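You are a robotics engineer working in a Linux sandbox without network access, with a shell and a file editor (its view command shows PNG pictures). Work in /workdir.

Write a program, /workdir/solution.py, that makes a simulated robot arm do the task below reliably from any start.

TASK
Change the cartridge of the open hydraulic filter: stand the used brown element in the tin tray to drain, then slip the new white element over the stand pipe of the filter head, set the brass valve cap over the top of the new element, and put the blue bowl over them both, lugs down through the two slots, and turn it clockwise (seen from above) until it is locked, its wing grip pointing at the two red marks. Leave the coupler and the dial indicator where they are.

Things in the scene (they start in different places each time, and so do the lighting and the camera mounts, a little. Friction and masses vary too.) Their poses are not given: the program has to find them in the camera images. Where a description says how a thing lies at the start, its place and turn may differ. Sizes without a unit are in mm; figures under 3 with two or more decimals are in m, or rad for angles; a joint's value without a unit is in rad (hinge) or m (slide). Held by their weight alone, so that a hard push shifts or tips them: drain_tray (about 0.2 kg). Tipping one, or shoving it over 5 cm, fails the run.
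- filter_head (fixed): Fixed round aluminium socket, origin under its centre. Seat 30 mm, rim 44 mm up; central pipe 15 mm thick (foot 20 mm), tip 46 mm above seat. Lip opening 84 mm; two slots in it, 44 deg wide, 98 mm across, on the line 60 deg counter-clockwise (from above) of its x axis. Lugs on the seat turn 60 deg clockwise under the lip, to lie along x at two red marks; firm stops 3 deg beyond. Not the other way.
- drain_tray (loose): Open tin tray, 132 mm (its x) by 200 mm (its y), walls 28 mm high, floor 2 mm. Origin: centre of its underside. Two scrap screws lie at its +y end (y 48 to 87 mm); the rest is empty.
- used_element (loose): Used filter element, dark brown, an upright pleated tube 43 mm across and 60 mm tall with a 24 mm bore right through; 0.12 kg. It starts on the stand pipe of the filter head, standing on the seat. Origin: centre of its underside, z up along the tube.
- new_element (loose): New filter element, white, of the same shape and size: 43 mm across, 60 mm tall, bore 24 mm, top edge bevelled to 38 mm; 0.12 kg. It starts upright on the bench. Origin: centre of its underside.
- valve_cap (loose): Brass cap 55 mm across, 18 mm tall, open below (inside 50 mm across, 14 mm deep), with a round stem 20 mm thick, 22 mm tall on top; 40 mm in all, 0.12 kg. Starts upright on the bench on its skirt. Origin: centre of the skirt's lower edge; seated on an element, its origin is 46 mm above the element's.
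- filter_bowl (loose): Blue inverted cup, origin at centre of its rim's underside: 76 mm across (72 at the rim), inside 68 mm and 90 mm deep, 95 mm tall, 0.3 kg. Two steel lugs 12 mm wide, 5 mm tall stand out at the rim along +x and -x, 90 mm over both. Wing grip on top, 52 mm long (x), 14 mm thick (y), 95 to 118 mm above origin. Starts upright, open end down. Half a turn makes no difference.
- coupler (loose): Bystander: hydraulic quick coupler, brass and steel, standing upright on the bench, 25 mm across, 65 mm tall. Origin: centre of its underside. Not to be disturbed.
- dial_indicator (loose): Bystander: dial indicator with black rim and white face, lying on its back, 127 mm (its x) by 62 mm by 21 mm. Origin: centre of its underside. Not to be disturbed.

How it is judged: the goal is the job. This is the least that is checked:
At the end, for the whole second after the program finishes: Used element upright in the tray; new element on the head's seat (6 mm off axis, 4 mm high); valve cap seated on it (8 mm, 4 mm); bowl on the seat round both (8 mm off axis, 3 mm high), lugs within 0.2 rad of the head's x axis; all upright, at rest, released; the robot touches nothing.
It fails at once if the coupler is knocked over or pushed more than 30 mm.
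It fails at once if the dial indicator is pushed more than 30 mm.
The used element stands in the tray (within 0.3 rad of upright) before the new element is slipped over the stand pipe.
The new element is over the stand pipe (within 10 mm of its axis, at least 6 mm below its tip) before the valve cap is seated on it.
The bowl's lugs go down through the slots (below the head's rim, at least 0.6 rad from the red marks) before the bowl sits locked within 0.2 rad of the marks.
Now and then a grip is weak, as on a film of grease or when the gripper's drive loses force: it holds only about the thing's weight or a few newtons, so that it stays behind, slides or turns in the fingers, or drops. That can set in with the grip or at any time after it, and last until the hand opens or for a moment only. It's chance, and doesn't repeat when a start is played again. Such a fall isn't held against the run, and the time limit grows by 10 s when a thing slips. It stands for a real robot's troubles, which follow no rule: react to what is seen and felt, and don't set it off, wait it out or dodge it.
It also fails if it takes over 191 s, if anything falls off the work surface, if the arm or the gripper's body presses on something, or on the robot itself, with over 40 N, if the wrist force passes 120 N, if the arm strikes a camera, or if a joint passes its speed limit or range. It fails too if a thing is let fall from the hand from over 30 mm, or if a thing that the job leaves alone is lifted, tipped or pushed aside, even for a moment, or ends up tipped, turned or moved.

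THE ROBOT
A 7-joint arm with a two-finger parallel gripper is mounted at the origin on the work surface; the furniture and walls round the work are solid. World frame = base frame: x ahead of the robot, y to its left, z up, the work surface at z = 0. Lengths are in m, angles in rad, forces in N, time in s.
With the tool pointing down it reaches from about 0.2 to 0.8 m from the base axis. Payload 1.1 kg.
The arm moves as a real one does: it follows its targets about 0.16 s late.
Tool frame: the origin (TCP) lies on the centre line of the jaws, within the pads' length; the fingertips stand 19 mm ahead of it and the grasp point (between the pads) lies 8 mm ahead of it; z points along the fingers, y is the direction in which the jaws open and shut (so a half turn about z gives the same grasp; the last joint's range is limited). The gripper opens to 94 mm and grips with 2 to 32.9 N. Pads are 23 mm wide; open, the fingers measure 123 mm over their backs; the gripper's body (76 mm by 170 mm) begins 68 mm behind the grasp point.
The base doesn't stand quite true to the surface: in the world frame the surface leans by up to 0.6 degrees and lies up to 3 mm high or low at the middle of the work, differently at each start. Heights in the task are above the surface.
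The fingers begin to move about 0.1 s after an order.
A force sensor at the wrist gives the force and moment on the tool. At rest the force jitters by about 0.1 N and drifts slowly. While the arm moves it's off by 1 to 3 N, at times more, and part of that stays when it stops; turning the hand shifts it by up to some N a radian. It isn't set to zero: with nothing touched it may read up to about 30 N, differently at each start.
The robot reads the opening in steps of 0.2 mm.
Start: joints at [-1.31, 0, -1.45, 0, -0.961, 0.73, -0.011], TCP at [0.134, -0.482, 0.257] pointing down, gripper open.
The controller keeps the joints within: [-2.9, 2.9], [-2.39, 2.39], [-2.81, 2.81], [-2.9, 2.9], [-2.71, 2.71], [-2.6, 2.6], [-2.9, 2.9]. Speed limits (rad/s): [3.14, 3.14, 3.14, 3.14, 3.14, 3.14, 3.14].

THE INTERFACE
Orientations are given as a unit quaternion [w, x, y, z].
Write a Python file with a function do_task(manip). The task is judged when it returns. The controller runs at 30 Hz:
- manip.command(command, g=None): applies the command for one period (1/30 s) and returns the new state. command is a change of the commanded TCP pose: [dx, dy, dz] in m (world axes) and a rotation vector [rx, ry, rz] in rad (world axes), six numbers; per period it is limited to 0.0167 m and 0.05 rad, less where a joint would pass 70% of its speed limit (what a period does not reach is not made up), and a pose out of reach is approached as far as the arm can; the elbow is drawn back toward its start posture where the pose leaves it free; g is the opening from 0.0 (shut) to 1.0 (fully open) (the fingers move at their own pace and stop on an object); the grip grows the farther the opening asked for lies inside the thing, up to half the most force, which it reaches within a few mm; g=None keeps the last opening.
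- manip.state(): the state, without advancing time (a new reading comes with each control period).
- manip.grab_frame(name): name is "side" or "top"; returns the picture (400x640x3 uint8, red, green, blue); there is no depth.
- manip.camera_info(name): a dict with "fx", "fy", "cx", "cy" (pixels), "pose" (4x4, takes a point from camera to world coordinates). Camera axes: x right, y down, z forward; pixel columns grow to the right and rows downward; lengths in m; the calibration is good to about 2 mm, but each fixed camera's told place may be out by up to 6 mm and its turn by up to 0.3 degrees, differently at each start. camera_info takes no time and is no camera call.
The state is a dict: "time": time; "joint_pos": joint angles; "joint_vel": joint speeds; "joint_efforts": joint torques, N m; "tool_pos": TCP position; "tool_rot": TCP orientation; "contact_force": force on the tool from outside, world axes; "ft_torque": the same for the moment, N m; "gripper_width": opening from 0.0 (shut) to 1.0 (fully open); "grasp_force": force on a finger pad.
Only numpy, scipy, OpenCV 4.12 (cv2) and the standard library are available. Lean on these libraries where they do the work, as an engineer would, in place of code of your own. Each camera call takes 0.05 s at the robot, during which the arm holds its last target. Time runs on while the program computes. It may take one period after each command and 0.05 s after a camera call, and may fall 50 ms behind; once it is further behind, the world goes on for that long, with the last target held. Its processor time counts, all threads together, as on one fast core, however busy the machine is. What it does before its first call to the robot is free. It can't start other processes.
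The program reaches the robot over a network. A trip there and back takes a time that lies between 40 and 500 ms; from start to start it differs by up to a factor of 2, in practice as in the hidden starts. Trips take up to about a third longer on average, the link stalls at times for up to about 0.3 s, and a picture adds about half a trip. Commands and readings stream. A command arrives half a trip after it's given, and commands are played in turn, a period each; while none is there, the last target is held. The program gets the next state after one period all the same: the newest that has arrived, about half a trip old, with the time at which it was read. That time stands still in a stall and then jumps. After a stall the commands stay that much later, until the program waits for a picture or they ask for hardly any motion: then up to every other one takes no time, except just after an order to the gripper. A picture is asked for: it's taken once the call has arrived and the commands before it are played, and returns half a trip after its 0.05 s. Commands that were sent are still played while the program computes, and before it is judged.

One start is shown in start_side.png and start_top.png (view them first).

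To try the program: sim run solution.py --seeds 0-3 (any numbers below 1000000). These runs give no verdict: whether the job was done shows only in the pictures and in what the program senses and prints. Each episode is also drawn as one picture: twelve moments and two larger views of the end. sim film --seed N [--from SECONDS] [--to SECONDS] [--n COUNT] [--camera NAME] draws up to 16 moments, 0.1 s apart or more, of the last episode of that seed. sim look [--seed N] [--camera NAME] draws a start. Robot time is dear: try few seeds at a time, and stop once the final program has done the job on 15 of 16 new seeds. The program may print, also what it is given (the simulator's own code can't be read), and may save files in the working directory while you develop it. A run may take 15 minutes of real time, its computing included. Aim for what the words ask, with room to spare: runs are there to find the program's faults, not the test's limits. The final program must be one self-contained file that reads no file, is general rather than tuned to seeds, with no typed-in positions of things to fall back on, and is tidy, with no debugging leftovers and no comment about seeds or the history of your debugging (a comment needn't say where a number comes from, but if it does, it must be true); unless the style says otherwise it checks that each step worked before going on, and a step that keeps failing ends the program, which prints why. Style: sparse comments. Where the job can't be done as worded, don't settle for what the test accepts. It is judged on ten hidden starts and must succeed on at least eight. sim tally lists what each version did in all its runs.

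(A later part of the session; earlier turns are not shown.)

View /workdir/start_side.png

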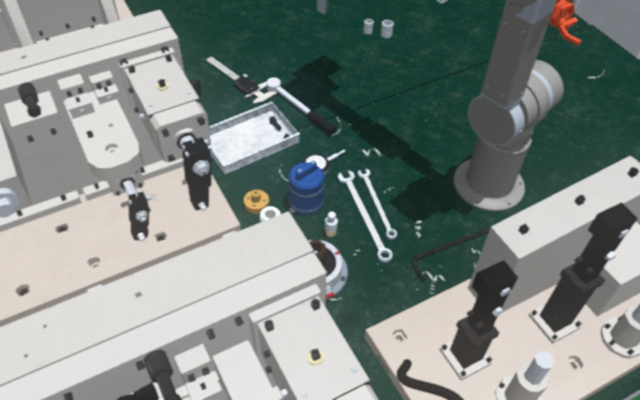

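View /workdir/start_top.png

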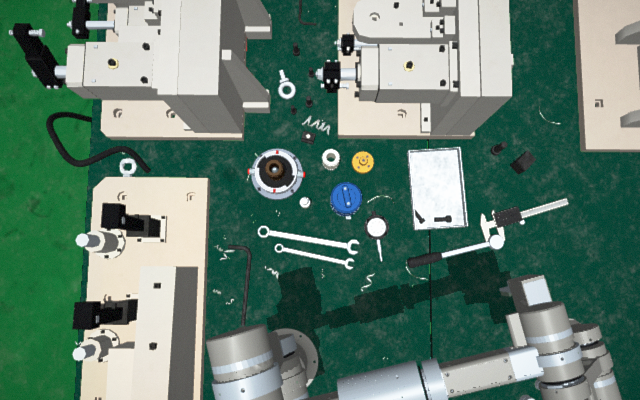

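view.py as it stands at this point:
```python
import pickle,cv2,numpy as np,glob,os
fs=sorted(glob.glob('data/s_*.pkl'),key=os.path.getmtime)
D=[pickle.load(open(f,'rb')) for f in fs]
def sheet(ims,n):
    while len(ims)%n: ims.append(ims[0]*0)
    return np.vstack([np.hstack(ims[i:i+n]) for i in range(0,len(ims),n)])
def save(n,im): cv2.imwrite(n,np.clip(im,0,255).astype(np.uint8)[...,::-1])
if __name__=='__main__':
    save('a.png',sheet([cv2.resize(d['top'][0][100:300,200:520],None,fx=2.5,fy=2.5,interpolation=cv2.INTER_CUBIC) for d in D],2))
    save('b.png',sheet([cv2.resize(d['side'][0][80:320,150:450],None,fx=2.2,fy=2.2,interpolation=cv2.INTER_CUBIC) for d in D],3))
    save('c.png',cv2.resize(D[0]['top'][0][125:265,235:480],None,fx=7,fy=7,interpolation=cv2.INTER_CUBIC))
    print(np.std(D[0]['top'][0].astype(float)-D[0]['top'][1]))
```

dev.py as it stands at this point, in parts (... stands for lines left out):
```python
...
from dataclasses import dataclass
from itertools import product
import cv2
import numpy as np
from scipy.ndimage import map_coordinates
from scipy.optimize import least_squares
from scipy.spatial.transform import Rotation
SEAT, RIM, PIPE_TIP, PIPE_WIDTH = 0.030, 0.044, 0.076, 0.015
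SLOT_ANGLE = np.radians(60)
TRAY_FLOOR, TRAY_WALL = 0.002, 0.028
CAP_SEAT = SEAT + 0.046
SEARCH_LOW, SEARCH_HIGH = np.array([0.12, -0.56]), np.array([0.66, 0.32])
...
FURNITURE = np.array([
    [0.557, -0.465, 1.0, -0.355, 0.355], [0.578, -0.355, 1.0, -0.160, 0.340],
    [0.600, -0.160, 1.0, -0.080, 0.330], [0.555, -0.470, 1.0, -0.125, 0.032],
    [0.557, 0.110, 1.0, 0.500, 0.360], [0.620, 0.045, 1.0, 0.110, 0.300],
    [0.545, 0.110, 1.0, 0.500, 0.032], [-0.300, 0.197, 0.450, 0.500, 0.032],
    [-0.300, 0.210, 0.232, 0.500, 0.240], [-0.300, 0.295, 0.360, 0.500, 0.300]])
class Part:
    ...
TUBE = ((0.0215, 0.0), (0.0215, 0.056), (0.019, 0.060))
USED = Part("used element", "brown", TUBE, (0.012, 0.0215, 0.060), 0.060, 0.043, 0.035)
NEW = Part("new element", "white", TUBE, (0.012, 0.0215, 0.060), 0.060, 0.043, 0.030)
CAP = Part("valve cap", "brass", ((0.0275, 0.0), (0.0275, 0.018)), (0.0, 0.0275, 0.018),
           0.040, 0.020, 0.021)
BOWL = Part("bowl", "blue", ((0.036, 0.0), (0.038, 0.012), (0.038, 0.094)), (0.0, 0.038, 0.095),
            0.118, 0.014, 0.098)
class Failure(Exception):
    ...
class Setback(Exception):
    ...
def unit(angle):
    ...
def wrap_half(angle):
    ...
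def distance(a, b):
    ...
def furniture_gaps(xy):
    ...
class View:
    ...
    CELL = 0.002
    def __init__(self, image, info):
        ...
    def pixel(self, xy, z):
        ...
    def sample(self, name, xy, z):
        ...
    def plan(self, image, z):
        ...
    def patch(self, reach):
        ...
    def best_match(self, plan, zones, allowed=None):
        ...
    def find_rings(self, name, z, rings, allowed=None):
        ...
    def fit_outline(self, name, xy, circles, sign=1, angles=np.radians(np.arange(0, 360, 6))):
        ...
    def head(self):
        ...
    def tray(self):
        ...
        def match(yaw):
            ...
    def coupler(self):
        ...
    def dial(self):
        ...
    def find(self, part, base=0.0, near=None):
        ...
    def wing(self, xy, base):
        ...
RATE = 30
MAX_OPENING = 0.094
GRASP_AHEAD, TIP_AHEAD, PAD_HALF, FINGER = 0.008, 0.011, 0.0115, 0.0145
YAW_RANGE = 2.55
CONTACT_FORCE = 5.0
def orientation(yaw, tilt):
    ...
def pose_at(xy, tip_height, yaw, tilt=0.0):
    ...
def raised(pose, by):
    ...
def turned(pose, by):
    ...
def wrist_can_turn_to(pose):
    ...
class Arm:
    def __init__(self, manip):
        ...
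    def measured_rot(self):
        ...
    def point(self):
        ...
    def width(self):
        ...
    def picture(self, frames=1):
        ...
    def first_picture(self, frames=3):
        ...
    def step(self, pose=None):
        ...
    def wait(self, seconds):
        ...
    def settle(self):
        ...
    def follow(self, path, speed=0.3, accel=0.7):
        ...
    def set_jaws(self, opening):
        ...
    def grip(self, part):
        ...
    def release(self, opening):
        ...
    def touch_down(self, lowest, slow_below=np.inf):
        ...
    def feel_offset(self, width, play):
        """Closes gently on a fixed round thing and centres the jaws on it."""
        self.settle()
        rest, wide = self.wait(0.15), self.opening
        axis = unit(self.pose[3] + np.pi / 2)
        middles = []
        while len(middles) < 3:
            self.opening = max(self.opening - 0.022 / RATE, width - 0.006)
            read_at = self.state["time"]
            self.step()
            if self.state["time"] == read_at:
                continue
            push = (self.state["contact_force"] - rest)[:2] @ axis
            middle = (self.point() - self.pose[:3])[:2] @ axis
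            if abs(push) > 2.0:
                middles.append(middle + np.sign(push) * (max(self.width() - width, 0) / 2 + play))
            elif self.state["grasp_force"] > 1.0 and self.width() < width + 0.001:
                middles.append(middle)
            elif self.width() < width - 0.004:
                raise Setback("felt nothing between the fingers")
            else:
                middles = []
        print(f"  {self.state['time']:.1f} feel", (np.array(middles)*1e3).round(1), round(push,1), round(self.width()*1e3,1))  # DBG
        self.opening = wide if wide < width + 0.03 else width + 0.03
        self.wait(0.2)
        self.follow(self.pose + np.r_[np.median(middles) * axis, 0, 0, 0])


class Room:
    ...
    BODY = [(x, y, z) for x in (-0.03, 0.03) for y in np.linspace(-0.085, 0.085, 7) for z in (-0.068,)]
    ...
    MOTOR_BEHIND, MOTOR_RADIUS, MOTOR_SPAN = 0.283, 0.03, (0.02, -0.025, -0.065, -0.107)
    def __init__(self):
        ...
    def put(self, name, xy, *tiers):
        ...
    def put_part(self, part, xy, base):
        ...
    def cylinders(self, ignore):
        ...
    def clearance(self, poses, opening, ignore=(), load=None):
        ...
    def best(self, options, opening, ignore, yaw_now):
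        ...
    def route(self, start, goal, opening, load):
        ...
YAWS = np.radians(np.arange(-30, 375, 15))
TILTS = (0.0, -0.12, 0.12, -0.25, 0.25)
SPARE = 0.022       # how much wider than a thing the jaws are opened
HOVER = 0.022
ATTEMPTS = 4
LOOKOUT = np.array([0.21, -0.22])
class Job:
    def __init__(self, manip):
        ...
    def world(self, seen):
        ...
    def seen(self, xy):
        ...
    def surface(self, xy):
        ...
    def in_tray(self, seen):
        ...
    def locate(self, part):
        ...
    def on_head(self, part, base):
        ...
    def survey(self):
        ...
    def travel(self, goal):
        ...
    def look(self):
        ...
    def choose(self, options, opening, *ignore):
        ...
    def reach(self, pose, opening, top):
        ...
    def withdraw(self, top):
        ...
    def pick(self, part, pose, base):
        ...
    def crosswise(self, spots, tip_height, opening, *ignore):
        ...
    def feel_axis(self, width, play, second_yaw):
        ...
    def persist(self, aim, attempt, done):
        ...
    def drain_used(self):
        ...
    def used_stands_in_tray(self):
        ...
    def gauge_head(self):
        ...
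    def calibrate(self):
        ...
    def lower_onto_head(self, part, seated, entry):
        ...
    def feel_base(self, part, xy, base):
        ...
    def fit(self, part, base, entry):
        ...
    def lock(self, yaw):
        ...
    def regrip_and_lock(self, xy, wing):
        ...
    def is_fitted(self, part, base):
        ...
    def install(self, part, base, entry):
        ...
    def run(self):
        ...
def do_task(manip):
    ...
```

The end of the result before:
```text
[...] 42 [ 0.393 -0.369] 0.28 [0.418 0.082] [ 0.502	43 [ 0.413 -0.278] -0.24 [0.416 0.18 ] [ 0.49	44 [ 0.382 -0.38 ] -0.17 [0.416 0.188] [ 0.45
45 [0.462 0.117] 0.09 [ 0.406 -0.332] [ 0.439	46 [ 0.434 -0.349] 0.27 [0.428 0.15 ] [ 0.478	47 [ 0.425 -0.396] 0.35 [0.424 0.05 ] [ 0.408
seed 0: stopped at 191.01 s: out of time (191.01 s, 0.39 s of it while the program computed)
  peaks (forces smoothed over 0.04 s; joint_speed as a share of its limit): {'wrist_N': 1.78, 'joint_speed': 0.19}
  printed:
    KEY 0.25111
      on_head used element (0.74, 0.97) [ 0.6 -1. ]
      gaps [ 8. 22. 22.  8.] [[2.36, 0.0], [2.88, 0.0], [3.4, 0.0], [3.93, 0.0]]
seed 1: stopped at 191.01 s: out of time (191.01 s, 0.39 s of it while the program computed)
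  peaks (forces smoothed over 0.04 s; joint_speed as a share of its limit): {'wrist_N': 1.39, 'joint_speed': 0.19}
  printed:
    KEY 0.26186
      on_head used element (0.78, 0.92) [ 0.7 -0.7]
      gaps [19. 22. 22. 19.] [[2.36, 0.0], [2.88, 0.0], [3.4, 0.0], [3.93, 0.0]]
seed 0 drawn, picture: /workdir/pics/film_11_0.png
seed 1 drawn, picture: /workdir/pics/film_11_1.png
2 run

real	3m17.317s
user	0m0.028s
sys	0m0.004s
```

```bash
cd /workdir; ls data; cat > lg.py <<'E'
import pickle,sys,numpy as np
np.set_printoptions(suppress=True,linewidth=200)
log,pics,I=pickle.load(open('data/r_%s.pkl'%sys.argv[1],'rb'))
a,b,n=map(float,sys.argv[2:5])
for c,g,s in [l for l in log if a<=l[2]['time']<=b][::int(n)]:
    print('%.2f'%s['time'],(s['tool_pos']*1e3).round(1),(s['contact_force']-log[0][2]['contact_force']).round(1),(s['ft_torque']-log[0][2]['ft_torque']).round(2),'g %.1f w %.1f f %.1f'%(g*94,s['gripper_width']*94,s['grasp_force']))
E
python3 lg.py 0.25111 4 10 4; python3 lg.py 0.26186 7 10 8
```

View /workdir/pics/film_11_0.png

```text
probe.pkl
s_0.22751.pkl
s_0.23449.pkl
s_0.23851.pkl
s_0.24489.pkl
s_0.24564.pkl
s_0.25111.pkl
s_0.26078.pkl
s_0.26186.pkl
set.pkl
Traceback (most recent call last):
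  File "/workdir/lg.py", line 3, in <module>
    log,pics,I=pickle.load(open('data/r_%s.pkl'%sys.argv[1],'rb'))
                           ~~~~^^^^^^^^^^^^^^^^^^^^^^^^^^^^^^^^^^
FileNotFoundError: [Errno 2] No such file or directory: 'data/r_0.25111.pkl'
Traceback (most recent call last):
  File "/workdir/lg.py", line 3, in <module>
    log,pics,I=pickle.load(open('data/r_%s.pkl'%sys.argv[1],'rb'))
                           ~~~~^^^^^^^^^^^^^^^^^^^^^^^^^^^^^^^^^^
FileNotFoundError: [Errno 2] No such file or directory: 'data/r_0.26186.pkl'
```

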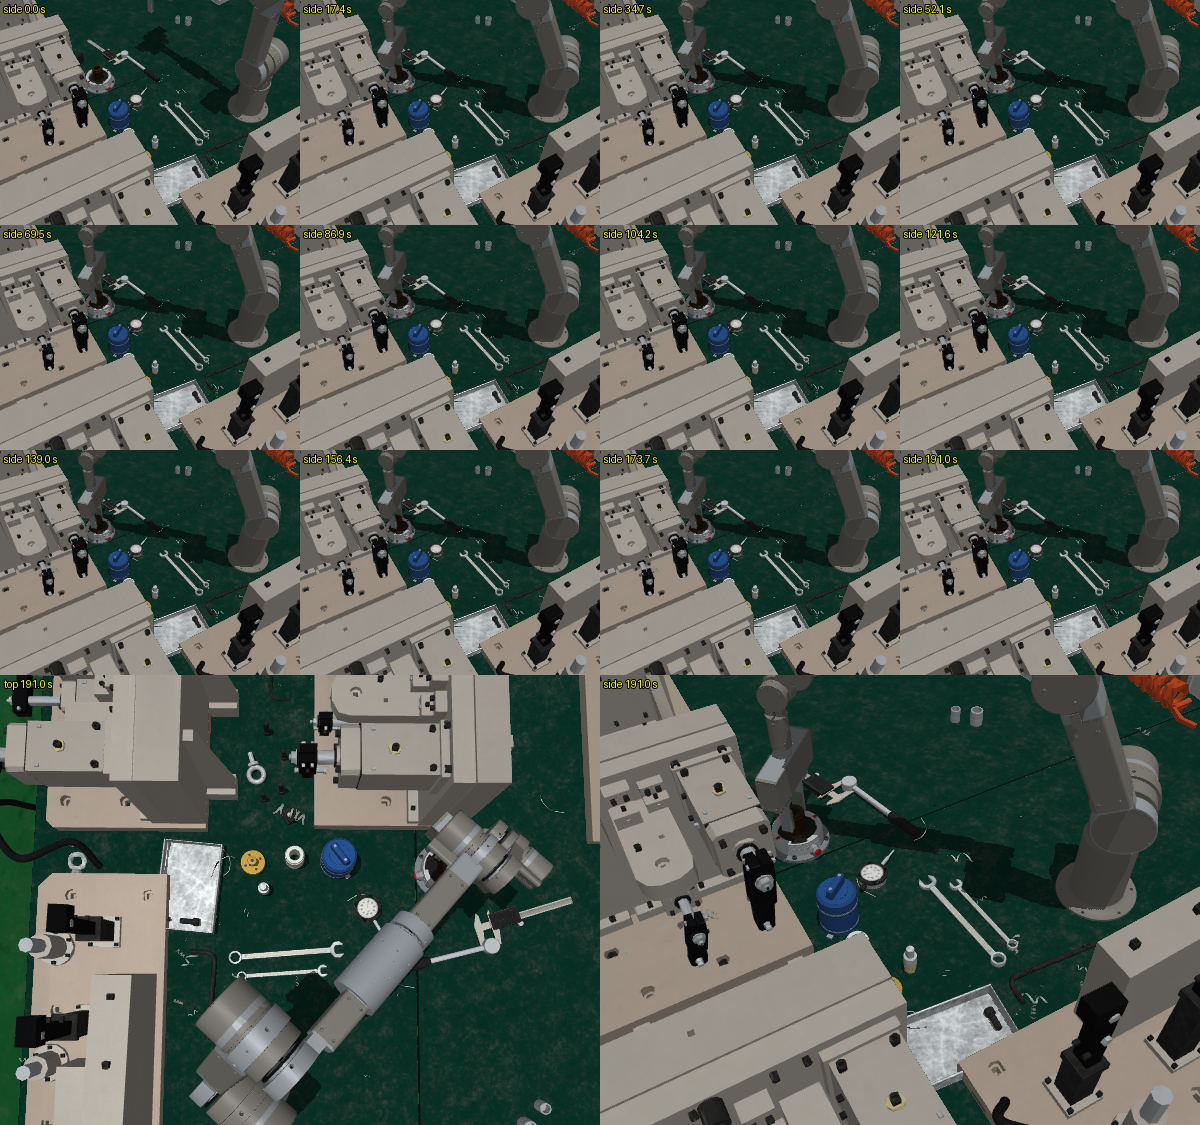

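```bash
cd /workdir; python3 - <<'E'
s=open('dev.py').read()
s=s.replace('''        middles = []
        while len(middles) < 3:
''','''        middles, deadline = [], self.state["time"] + 5
        while len(middles) < 3:
''').replace('''self.state["grasp_force"] > 1.0 and self.width() < width + 0.001:''','''self.state["grasp_force"] > 2.0 and self.width() < width + 0.004:''').replace('''elif self.width() < width - 0.004:
                raise Setback("felt nothing between the fingers")''','''elif self.width() < width - 0.004 or read_at > deadline:
                raise Setback("felt nothing firm between the fingers")''')
open('dev.py','w').write(s)
E
cat > harness.py <<'E'

_do=do_task
def do_task(m):
    import pickle,traceback
    key='%.5f'%m.camera_info('top')['pose'][0][3];print('KEY',key)
    f=open('data/r_%s.pkl'%key,'wb',buffering=0);pickle.dump(m.camera_info('top'),f)
    class W:
        def state(s): return m.state()
        def camera_info(s,n): return m.camera_info(n)
        def grab_frame(s,n):
            im=m.grab_frame(n);pickle.dump((m.state()['time'],im),f);return im
        def command(s,c,g=None):
            st=m.command(c,HOOK(m,g) if 'HOOK' in globals() else g);pickle.dump((c,g,st),f);return st
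    try: _do(W())
    except Exception: print(traceback.format_exc()[-700:])
E
cat > lg.py <<'E'
import pickle,sys,numpy as np
np.set_printoptions(suppress=True,linewidth=200)
def load(k):
    f=open('data/r_%s.pkl'%k,'rb');I=pickle.load(f);L=[]
    try:
        while 1: L.append(pickle.load(f))
    except Exception: pass
    return [l for l in L if len(l)==3],[l for l in L if len(l)==2],I
if __name__=='__main__':
  log,pics,I=load(sys.argv[1]);a,b,n=map(float,sys.argv[2:5])
  for c,g,s in [l for l in log if a<=l[2]['time']<=b][::int(n)]:
    print('%.2f'%s['time'],(s['tool_pos']*1e3).round(1),(s['contact_force']-log[0][2]['contact_force']).round(1),(s['ft_torque']-log[0][2]['ft_torque']).round(2),'g %.1f w %.1f f %.1f'%(g*94,s['gripper_width']*94,s['grasp_force']))
E
cat dev.py harness.py > t.py; time sim run t.py --seeds 0
```

```text
seed 0: ran (60.93 s, 0.86 s of it while the program computed)
  peaks (forces smoothed over 0.04 s; joint_speed as a share of its limit): {'wrist_N': 18.91, 'joint_speed': 0.43}
  printed:
    KEY 0.25111
      on_head used element (0.74, 0.97) [ 0.6 -1. ]
      gaps [ 8. 22. 22.  8.] [[2.36, 0.0], [2.88, 0.0], [3.4, 0.0], [3.93, 0.0]]
      7.2 feel [0.1 0.1 0.1] 0.0 44.9
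      12.3 feel [0.1 0.1 0.1] -0.5 42.2
      head offset [-0.  -0.1]
      13.3 grip 42.5 16.4 [ 0.468 -0.419  0.076  3.927  0.   ]
      gaps [16. 22. 22. 16.] [[3.93, 0.0], [4.45, 0.0], [4.97, 0.0], [5.5, 0.0]]
      25.6 grip 42.5 16.4 [0.437 0.139 0.052 5.498 0.   ]
      used (0.71, 1.0)
    29 s: stand the used element in the tray: done
      gaps [ 8. 22. 22.  8.] [[3.93, 0.0], [3.4, 0.0], [2.88, 0.0], [2.36, 0.0]]
      37.1 feel [-2.2 -2.1 -2.2] -4.5 16.4
      41.0 feel [1.  1.  1.1] 4.5 14.6
      head offset [-2.2  0.7]
      stretch (0.9991+0.0101j) level 0.5 rise 3.1
      on_head new element (0.19, 0.35) None
      gaps [21. 16.] [[4.45, 0.0], [3.75, 0.0]]
      46.6 grip 43.0 16.4 [ 0.489 -0.082  0.043  4.451  0.   ]
      56.2 lower new element 1.0
      on_head new element (0.3, 0.98) None
      on_head new element (0.3, 0.98) None
    stopped: the new element is not to be seen standing
seed 0 drawn, picture: /workdir/pics/film_12_0.png
1 run

real	1m11.010s
user	0m0.028s
sys	0m0.004s
```

```bash
cd /workdir; cat > pv.py <<'E'
from lg import *
from view import sheet,save,cv2
ims=[]
for k in sys.argv[1:]:
  log,pics,I=load(k)
  for t,im in pics[2:]:
    o=cv2.resize(im[90:290,170:500],None,fx=3,fy=3,interpolation=cv2.INTER_CUBIC);cv2.putText(o,'%s %.1f'%(k,t),(5,25),0,.8,(255,0,0),2);ims.append(o)
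save('a.png',sheet(ims,2))
E
python3 pv.py 0.25111; python3 lg.py 0.25111 31 42 5;  python3 lg.py 0.25111 50 58 6
```

View /workdir/a.png

```text
31.02 [ 383.  -361.4  149.1] [-2.6 -1.4 -0. ] [0.   0.18 0.08] g 36.0 w 36.1 f 0.0
31.18 [ 425.1 -394.6  148.8] [-1.7 -2.1  0.3] [-0.01  0.16  0.06] g 36.0 w 36.1 f 0.0
31.35 [ 454.8 -417.9  147.2] [-1.1 -2.5  0. ] [-0.04  0.11  0.06] g 36.0 w 36.1 f 0.0
31.52 [ 463.7 -423.3  146.3] [-2.  -2.2  1.2] [-0.01  0.13  0.06] g 36.0 w 36.1 f 0.0
31.68 [ 468.9 -423.7  132. ] [-1.3 -1.4 -0.2] [-0.01  0.16  0.05] g 36.0 w 36.1 f 0.0
31.85 [ 468.3 -420.8  117.2] [-1.9 -0.9  0.2] [0.01 0.16 0.07] g 36.0 w 36.1 f 0.0
32.02 [ 468.5 -420.4  102.6] [-2.  -1.6  0.7] [0.   0.17 0.06] g 36.0 w 36.1 f 0.0
32.18 [ 468.1 -419.8   85.6] [-1.6 -1.7  0.5] [0.   0.18 0.06] g 36.0 w 36.1 f 0.0
32.34 [ 467.7 -419.5   71.2] [-1.5 -2.3 -1. ] [-0.    0.18  0.06] g 36.0 w 36.1 f 0.0
32.52 [ 467.8 -419.6   67. ] [-1.9 -1.8 -0.2] [-0.    0.17  0.06] g 36.0 w 36.1 f 0.0
32.68 [ 468.1 -419.9   67. ] [-1.9 -2.2  0.1] [0.01 0.14 0.05] g 36.0 w 36.1 f 0.0
32.85 [ 468.2 -420.    67. ] [-2.2 -2.2  0.1] [-0.01  0.17  0.05] g 36.0 w 36.1 f 0.0
33.02 [ 468.3 -420.1   67. ] [-2.2 -2.   0.1] [-0.01  0.16  0.06] g 36.0 w 36.1 f 0.0
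33.18 [ 468.5 -420.3   65.6] [-1.4 -1.6  0.5] [-0.01  0.17  0.07] g 36.0 w 36.1 f 0.0
33.35 [ 467.8 -419.6   62. ] [-1.  -2.2  0.2] [0.   0.14 0.04] g 36.0 w 36.1 f 0.0
33.52 [ 467.6 -419.4   58.6] [-2.1 -1.9 -0.1] [-0.    0.17  0.07] g 36.0 w 36.1 f 0.0
33.68 [ 467.8 -419.6   56.5] [-1.6 -1.9  0. ] [0.01 0.15 0.06] g 36.0 w 36.1 f 0.0
33.85 [ 467.9 -419.7   55.3] [-1.6 -2.2  0.2] [0.01 0.14 0.04] g 36.0 w 36.1 f 0.0
34.02 [ 468.  -419.8   54.1] [-2.1 -1.9  0.4] [-0.02  0.17  0.07] g 36.0 w 36.1 f 0.0
34.18 [ 468.  -419.8   52.9] [-1.9 -1.8 -0. ] [-0.01  0.16  0.06] g 36.0 w 36.1 f 0.0
34.35 [ 468.  -419.8   51.7] [-1.4 -2.   0. ] [-0.02  0.15  0.06] g 36.0 w 36.1 f 0.0
34.52 [ 468.  -419.8   50.6] [-1.5 -1.9  0.3] [0.01 0.16 0.04] g 36.0 w 36.1 f 0.0
34.68 [ 468.  -419.8   49.5] [-2.  -1.6  3. ] [0.15 0.29 0.05] g 36.0 w 36.1 f 1.2
34.85 [ 468.  -419.8   49.5] [-3.  -0.5  5.1] [0.35 0.54 0.07] g 36.0 w 36.1 f 2.5
35.02 [ 468.  -419.8   49.4] [-3.8 -0.  11.8] [0.63 0.79 0.07] g 36.0 w 36.1 f 5.8
35.18 [ 468.  -419.8   49.4] [-5.1  1.4 18.6] [0.99 1.17 0.05] g 36.0 w 36.1 f 9.2
35.35 [ 468.  -419.8   49.4] [-5.   1.2 18.9] [1.02 1.16 0.04] g 36.0 w 36.1 f 9.2
35.52 [ 468.  -419.8   49.4] [-1.6 -2.  10.5] [0.2  0.32 0.06] g 30.0 w 36.1 f 5.1
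35.68 [ 464.7 -416.8   56.2] [-1.9 -1.9 -0.6] [0.   0.18 0.07] g 30.0 w 36.1 f 0.0
35.85 [ 467.7 -419.5   71.7] [-2.  -1.5  0.3] [-0.01  0.18  0.06] g 30.0 w 32.2 f 0.0
36.02 [ 467.8 -419.6   74.8] [-1.9 -2.1  0.2] [-0.02  0.16  0.06] g 30.0 w 30.0 f 0.0
36.18 [ 467.8 -419.6   75.5] [-1.8 -2.   0.1] [-0.02  0.15  0.07] g 28.5 w 30.0 f 0.0
36.35 [ 467.9 -419.7   76. ] [-1.9 -2.2  0.1] [-0.04  0.16  0.07] g 24.9 w 30.0 f 0.0
36.51 [ 468.  -419.8   76.2] [-1.7 -2.   0. ] [-0.    0.17  0.05] g 21.2 w 29.8 f 0.0
36.68 [ 468.  -419.8   76.3] [-1.9 -1.9 -0. ] [-0.02  0.15  0.07] g 17.5 w 26.4 f 0.0
36.84 [ 468.  -419.7   76.3] [-1.9 -1.9 -0.1] [0.02 0.17 0.06] g 13.9 w 22.9 f 0.0
37.02 [ 467.6 -419.4   76.2] [-2.1 -0.7  0.8] [0.21 0.3  0.04] g 10.2 w 19.0 f 0.6
37.18 [ 466.4 -418.3   76.1] [-4.9  2.7  4.8] [0.89 0.75 0.06] g 30.0 w 15.6 f 2.6
37.35 [ 466.1 -418.    76. ] [-4.3  2.1  1.4] [0.77 0.63 0.04] g 30.0 w 14.4 f 16.4
37.52 [ 466.1 -418.    76. ] [-4.1  2.   1.5] [0.8  0.63 0.05] g 30.0 w 14.4 f 16.4
37.68 [ 467.  -418.9   76.1] [-2.1 -2.1 -0.2] [-0.03  0.19  0.05] g 30.0 w 28.8 f 0.0
37.85 [ 467.7 -419.5   77.9] [-2.1 -2.2  0.4] [-0.02  0.16  0.07] g 30.0 w 30.0 f 0.0
38.02 [ 468.2 -420.    79.7] [-2.1 -1.6  0.1] [0.01 0.16 0.06] g 30.0 w 30.0 f 0.0
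38.18 [ 467.8 -419.6   78.9] [-2.2 -1.8  0.9] [0.   0.17 0.06] g 30.0 w 30.0 f 0.0
38.35 [ 467.7 -419.5   78.7] [-1.9 -1.5  0.6] [0.03 0.14 0.05] g 30.0 w 30.0 f 0.0
38.52 [ 467.7 -419.5   78.5] [-2.1 -1.4  0.4] [0.04 0.14 0.05] g 30.0 w 30.0 f 0.0
38.68 [ 467.6 -419.4   78.3] [-1.  -0.9 -0.3] [0.07 0.09 0.04] g 30.0 w 30.0 f 0.0
38.85 [ 467.6 -419.4   78.2] [-1.5 -0.7  0.1] [0.05 0.09 0.04] g 30.0 w 30.0 f 0.0
39.02 [ 467.6 -419.4   78.2] [-1.  -0.2 -0.2] [0.08 0.05 0.02] g 30.0 w 30.0 f 0.0
39.18 [ 467.6 -419.4   78.1] [-2.3  0.4 -0.1] [0.06 0.04 0.02] g 30.0 w 30.0 f 0.0
39.35 [ 467.6 -419.4   78.1] [-1.4  0.5  0.1] [ 0.06  0.03 -0.  ] g 30.0 w 30.0 f 0.0
39.52 [ 467.5 -419.3   78.2] [-1.2  0.1 -0. ] [0.03 0.04 0.02] g 30.0 w 30.0 f 0.0
39.68 [ 467.3 -418.3   77.3] [-0.7  0.4  0.5] [0.04 0.04 0.01] g 30.0 w 30.0 f 0.0
39.85 [ 467.3 -417.7   76.8] [-0.8  0.   0.2] [0.03 0.04 0.01] g 30.0 w 30.0 f 0.0
40.02 [ 467.2 -417.6   76.6] [-0.8  0.   0.1] [0.05 0.04 0.01] g 26.3 w 30.0 f 0.0
40.18 [ 466.8 -418.    76.6] [-0.6  0.3 -0.2] [0.03 0.02 0.02] g 22.7 w 30.0 f 0.0
40.34 [ 466.7 -418.1   76.6] [-0.9 -0.1  0.1] [0.06 0.04 0.02] g 19.0 w 28.1 f 0.0
40.52 [ 466.7 -418.1   76.6] [-0.8  0.1  0.1] [ 0.06  0.04 -0.01] g 15.3 w 24.2 f 0.0
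40.67 [ 466.7 -418.1   76.6] [-1.   0.3 -0.1] [ 0.07  0.04 -0.  ] g 11.7 w 20.7 f 0.0
40.85 [ 466.6 -418.2   76.6] [-2.3 -0.9  0.1] [-0.19  0.27  0.01] g 9.0 w 16.8 f 0.9
41.02 [ 465.9 -418.9   76.5] [-3.2 -1.5 -0.3] [-0.23  0.46 -0.01] g 30.0 w 14.4 f 16.5
41.18 [ 465.9 -418.9   76.5] [-3.1 -1.3 -0.4] [-0.21  0.42  0.01] g 30.0 w 14.4 f 16.5
41.34 [ 465.9 -418.9   76.5] [-2.3 -0.3 -0.2] [ 0.    0.17 -0.  ] g 30.0 w 15.1 f 0.2
41.52 [ 466.  -418.9   76.6] [-0.9  0.4  0. ] [ 0.07  0.04 -0.01] g 30.0 w 29.3 f 0.0
41.68 [ 466.  -418.9   76.6] [-1.2  0.6  0.1] [ 0.06  0.04 -0.  ] g 30.0 w 30.0 f 0.0
41.92 [ 463.9 -417.1   81.8] [-1.3 -1.1 -0.6] [ 0.05  0.04 -0.  ] g 65.0 w 30.0 f 0.0
50.02 [ 290.9 -296.   150. ] [-0.7 -1.6 -1.1] [-0.    0.19  0.07] g 18.0 w 43.0 f 16.4
50.23 [ 309.5 -331.9  150.3] [-2.4 -1.3 -1. ] [-0.    0.2   0.06] g 18.0 w 43.0 f 16.4
50.42 [ 335.9 -360.8  150.6] [-2.6 -2.  -1.1] [-0.01  0.17  0.05] g 18.0 w 43.0 f 16.4
50.62 [ 368.7 -382.1  150.9] [-2.8 -1.3 -1. ] [-0.01  0.17  0.07] g 18.0 w 43.0 f 16.4
50.73 [ 388.1 -391.3  151. ] [-1.6 -0.7  0.1] [0.   0.15 0.05] g 18.0 w 43.0 f 16.4
51.02 [ 438.9 -410.9  151. ] [-0.8 -2.4 -1.2] [-0.02  0.05  0.06] g 18.0 w 43.0 f 16.4
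51.23 [ 456.2 -416.3  150.4] [-0.9 -1.3 -0.8] [0.02 0.12 0.05] g 18.0 w 43.0 f 16.4
51.42 [ 464.6 -418.4  147.3] [-1.7 -1.5 -0.8] [0.01 0.14 0.06] g 18.0 w 43.0 f 16.4
51.62 [ 466.9 -420.   143. ] [-1.6 -1.6 -0.9] [0.02 0.14 0.07] g 18.0 w 43.0 f 16.4
51.83 [ 466.5 -420.1  140.7] [-1.6 -1.7 -1. ] [0.01 0.16 0.05] g 18.0 w 43.0 f 16.4
52.02 [ 465.9 -419.5  139. ] [-2.1 -1.7 -1.2] [0.   0.16 0.05] g 18.0 w 43.0 f 16.4
52.22 [ 465.8 -419.4  138.6] [-1.9 -1.7 -1.5] [0.02 0.15 0.06] g 18.0 w 43.0 f 16.4
52.42 [ 465.9 -419.5  138.5] [-2.1 -1.9 -1.4] [-0.01  0.18  0.07] g 18.0 w 43.0 f 16.4
52.62 [ 465.6 -419.3  136.4] [-1.8 -1.7 -1. ] [0.03 0.16 0.05] g 18.0 w 43.0 f 16.4
52.83 [ 465.  -418.7  132. ] [-1.6 -1.7 -1.2] [0.02 0.16 0.05] g 18.0 w 43.0 f 16.4
53.02 [ 465.4 -419.   128.1] [-1.9 -1.7 -1. ] [0.04 0.15 0.04] g 18.0 w 43.0 f 16.4
53.23 [ 465.5 -419.1  124.2] [-1.4 -2.  -0.9] [0.02 0.15 0.05] g 18.0 w 43.0 f 16.4
53.42 [ 465.5 -419.2  120.2] [-2.  -1.2 -1. ] [0.02 0.17 0.05] g 18.0 w 43.0 f 16.4
53.62 [ 465.5 -419.2  116.2] [-1.8 -1.5 -1.1] [0.01 0.18 0.05] g 18.0 w 43.0 f 16.4
53.83 [ 465.5 -419.2  112.2] [-2.2 -2.1 -1.3] [0.01 0.17 0.06] g 18.0 w 43.0 f 16.4
54.02 [ 465.5 -419.2  108.2] [-2.1 -1.5 -1. ] [0.01 0.15 0.07] g 18.0 w 43.0 f 16.4
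54.23 [ 465.5 -419.2  104.2] [-1.8 -1.6 -0.9] [0.01 0.17 0.06] g 18.0 w 43.0 f 16.4
54.42 [ 465.5 -419.2  100.4] [-1.6 -1.3 -0.7] [0.02 0.14 0.05] g 18.0 w 43.0 f 16.4
54.62 [ 465.5 -419.2   96.4] [-1.5 -1.8 -1. ] [0.02 0.15 0.05] g 18.0 w 43.0 f 16.4
54.83 [ 465.5 -419.2   92.2] [-1.8 -1.8 -0.9] [0.01 0.16 0.06] g 18.0 w 43.0 f 16.4
55.02 [ 465.5 -419.2   88.2] [-2.4 -1.6 -1.1] [0.01 0.17 0.06] g 18.0 w 43.0 f 16.4
55.23 [ 465.6 -419.1   85.3] [-2.1 -1.8 -1.3] [-0.    0.18  0.05] g 18.0 w 43.0 f 16.4
55.42 [ 466.3 -418.3   83.6] [-1.9 -1.6 -0.9] [0.03 0.15 0.08] g 18.0 w 43.0 f 16.4
55.62 [ 466.3 -418.3   82.2] [-1.9 -1.9 -1. ] [0.02 0.16 0.08] g 18.0 w 43.0 f 16.4
55.83 [ 466.3 -418.3   80.8] [-1.7 -1.6 -1.2] [0.   0.17 0.06] g 18.0 w 43.0 f 16.4
56.02 [ 466.6 -418.6   80.5] [-2.4 -1.2  4. ] [0.17 0.31 0.08] g 18.0 w 43.0 f 16.5
56.23 [ 467.1 -419.    80.3] [-3.4 -0.8  8.8] [0.32 0.45 0.07] g 65.0 w 43.0 f 16.5
56.42 [ 467.5 -419.4   80.3] [-3.2 -0.2 11.5] [0.39 0.52 0.07] g 65.0 w 43.0 f 16.5
56.62 [ 467.3 -419.3   79.9] [-1.4 -2.   0.2] [-0.03  0.13  0.05] g 65.0 w 48.6 f 0.0
56.83 [ 467.  -419.    79.8] [-2.1 -2.   0.3] [-0.    0.17  0.05] g 65.0 w 64.7 f 0.0
57.02 [ 466.2 -418.3   79.6] [-2.2 -1.3  0.1] [0.01 0.16 0.06] g 65.0 w 64.9 f 0.0
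57.23 [ 465.6 -417.7   79.5] [-1.5 -1.7 -0. ] [0.01 0.16 0.05] g 65.0 w 64.9 f 0.0
57.42 [ 463.2 -415.5   90. ] [-1.4 -1.6 -0.6] [-0.01  0.15  0.05] g 65.0 w 64.9 f 0.0
57.62 [ 466.5 -418.5  122.9] [-2.5 -1.9 -0.2] [0.01 0.15 0.04] g 65.0 w 64.9 f 0.0
57.83 [ 465.7 -417.7  136.7] [-2.3 -1.7  0.2] [0.04 0.17 0.05] g 65.0 w 64.9 f 0.0
```

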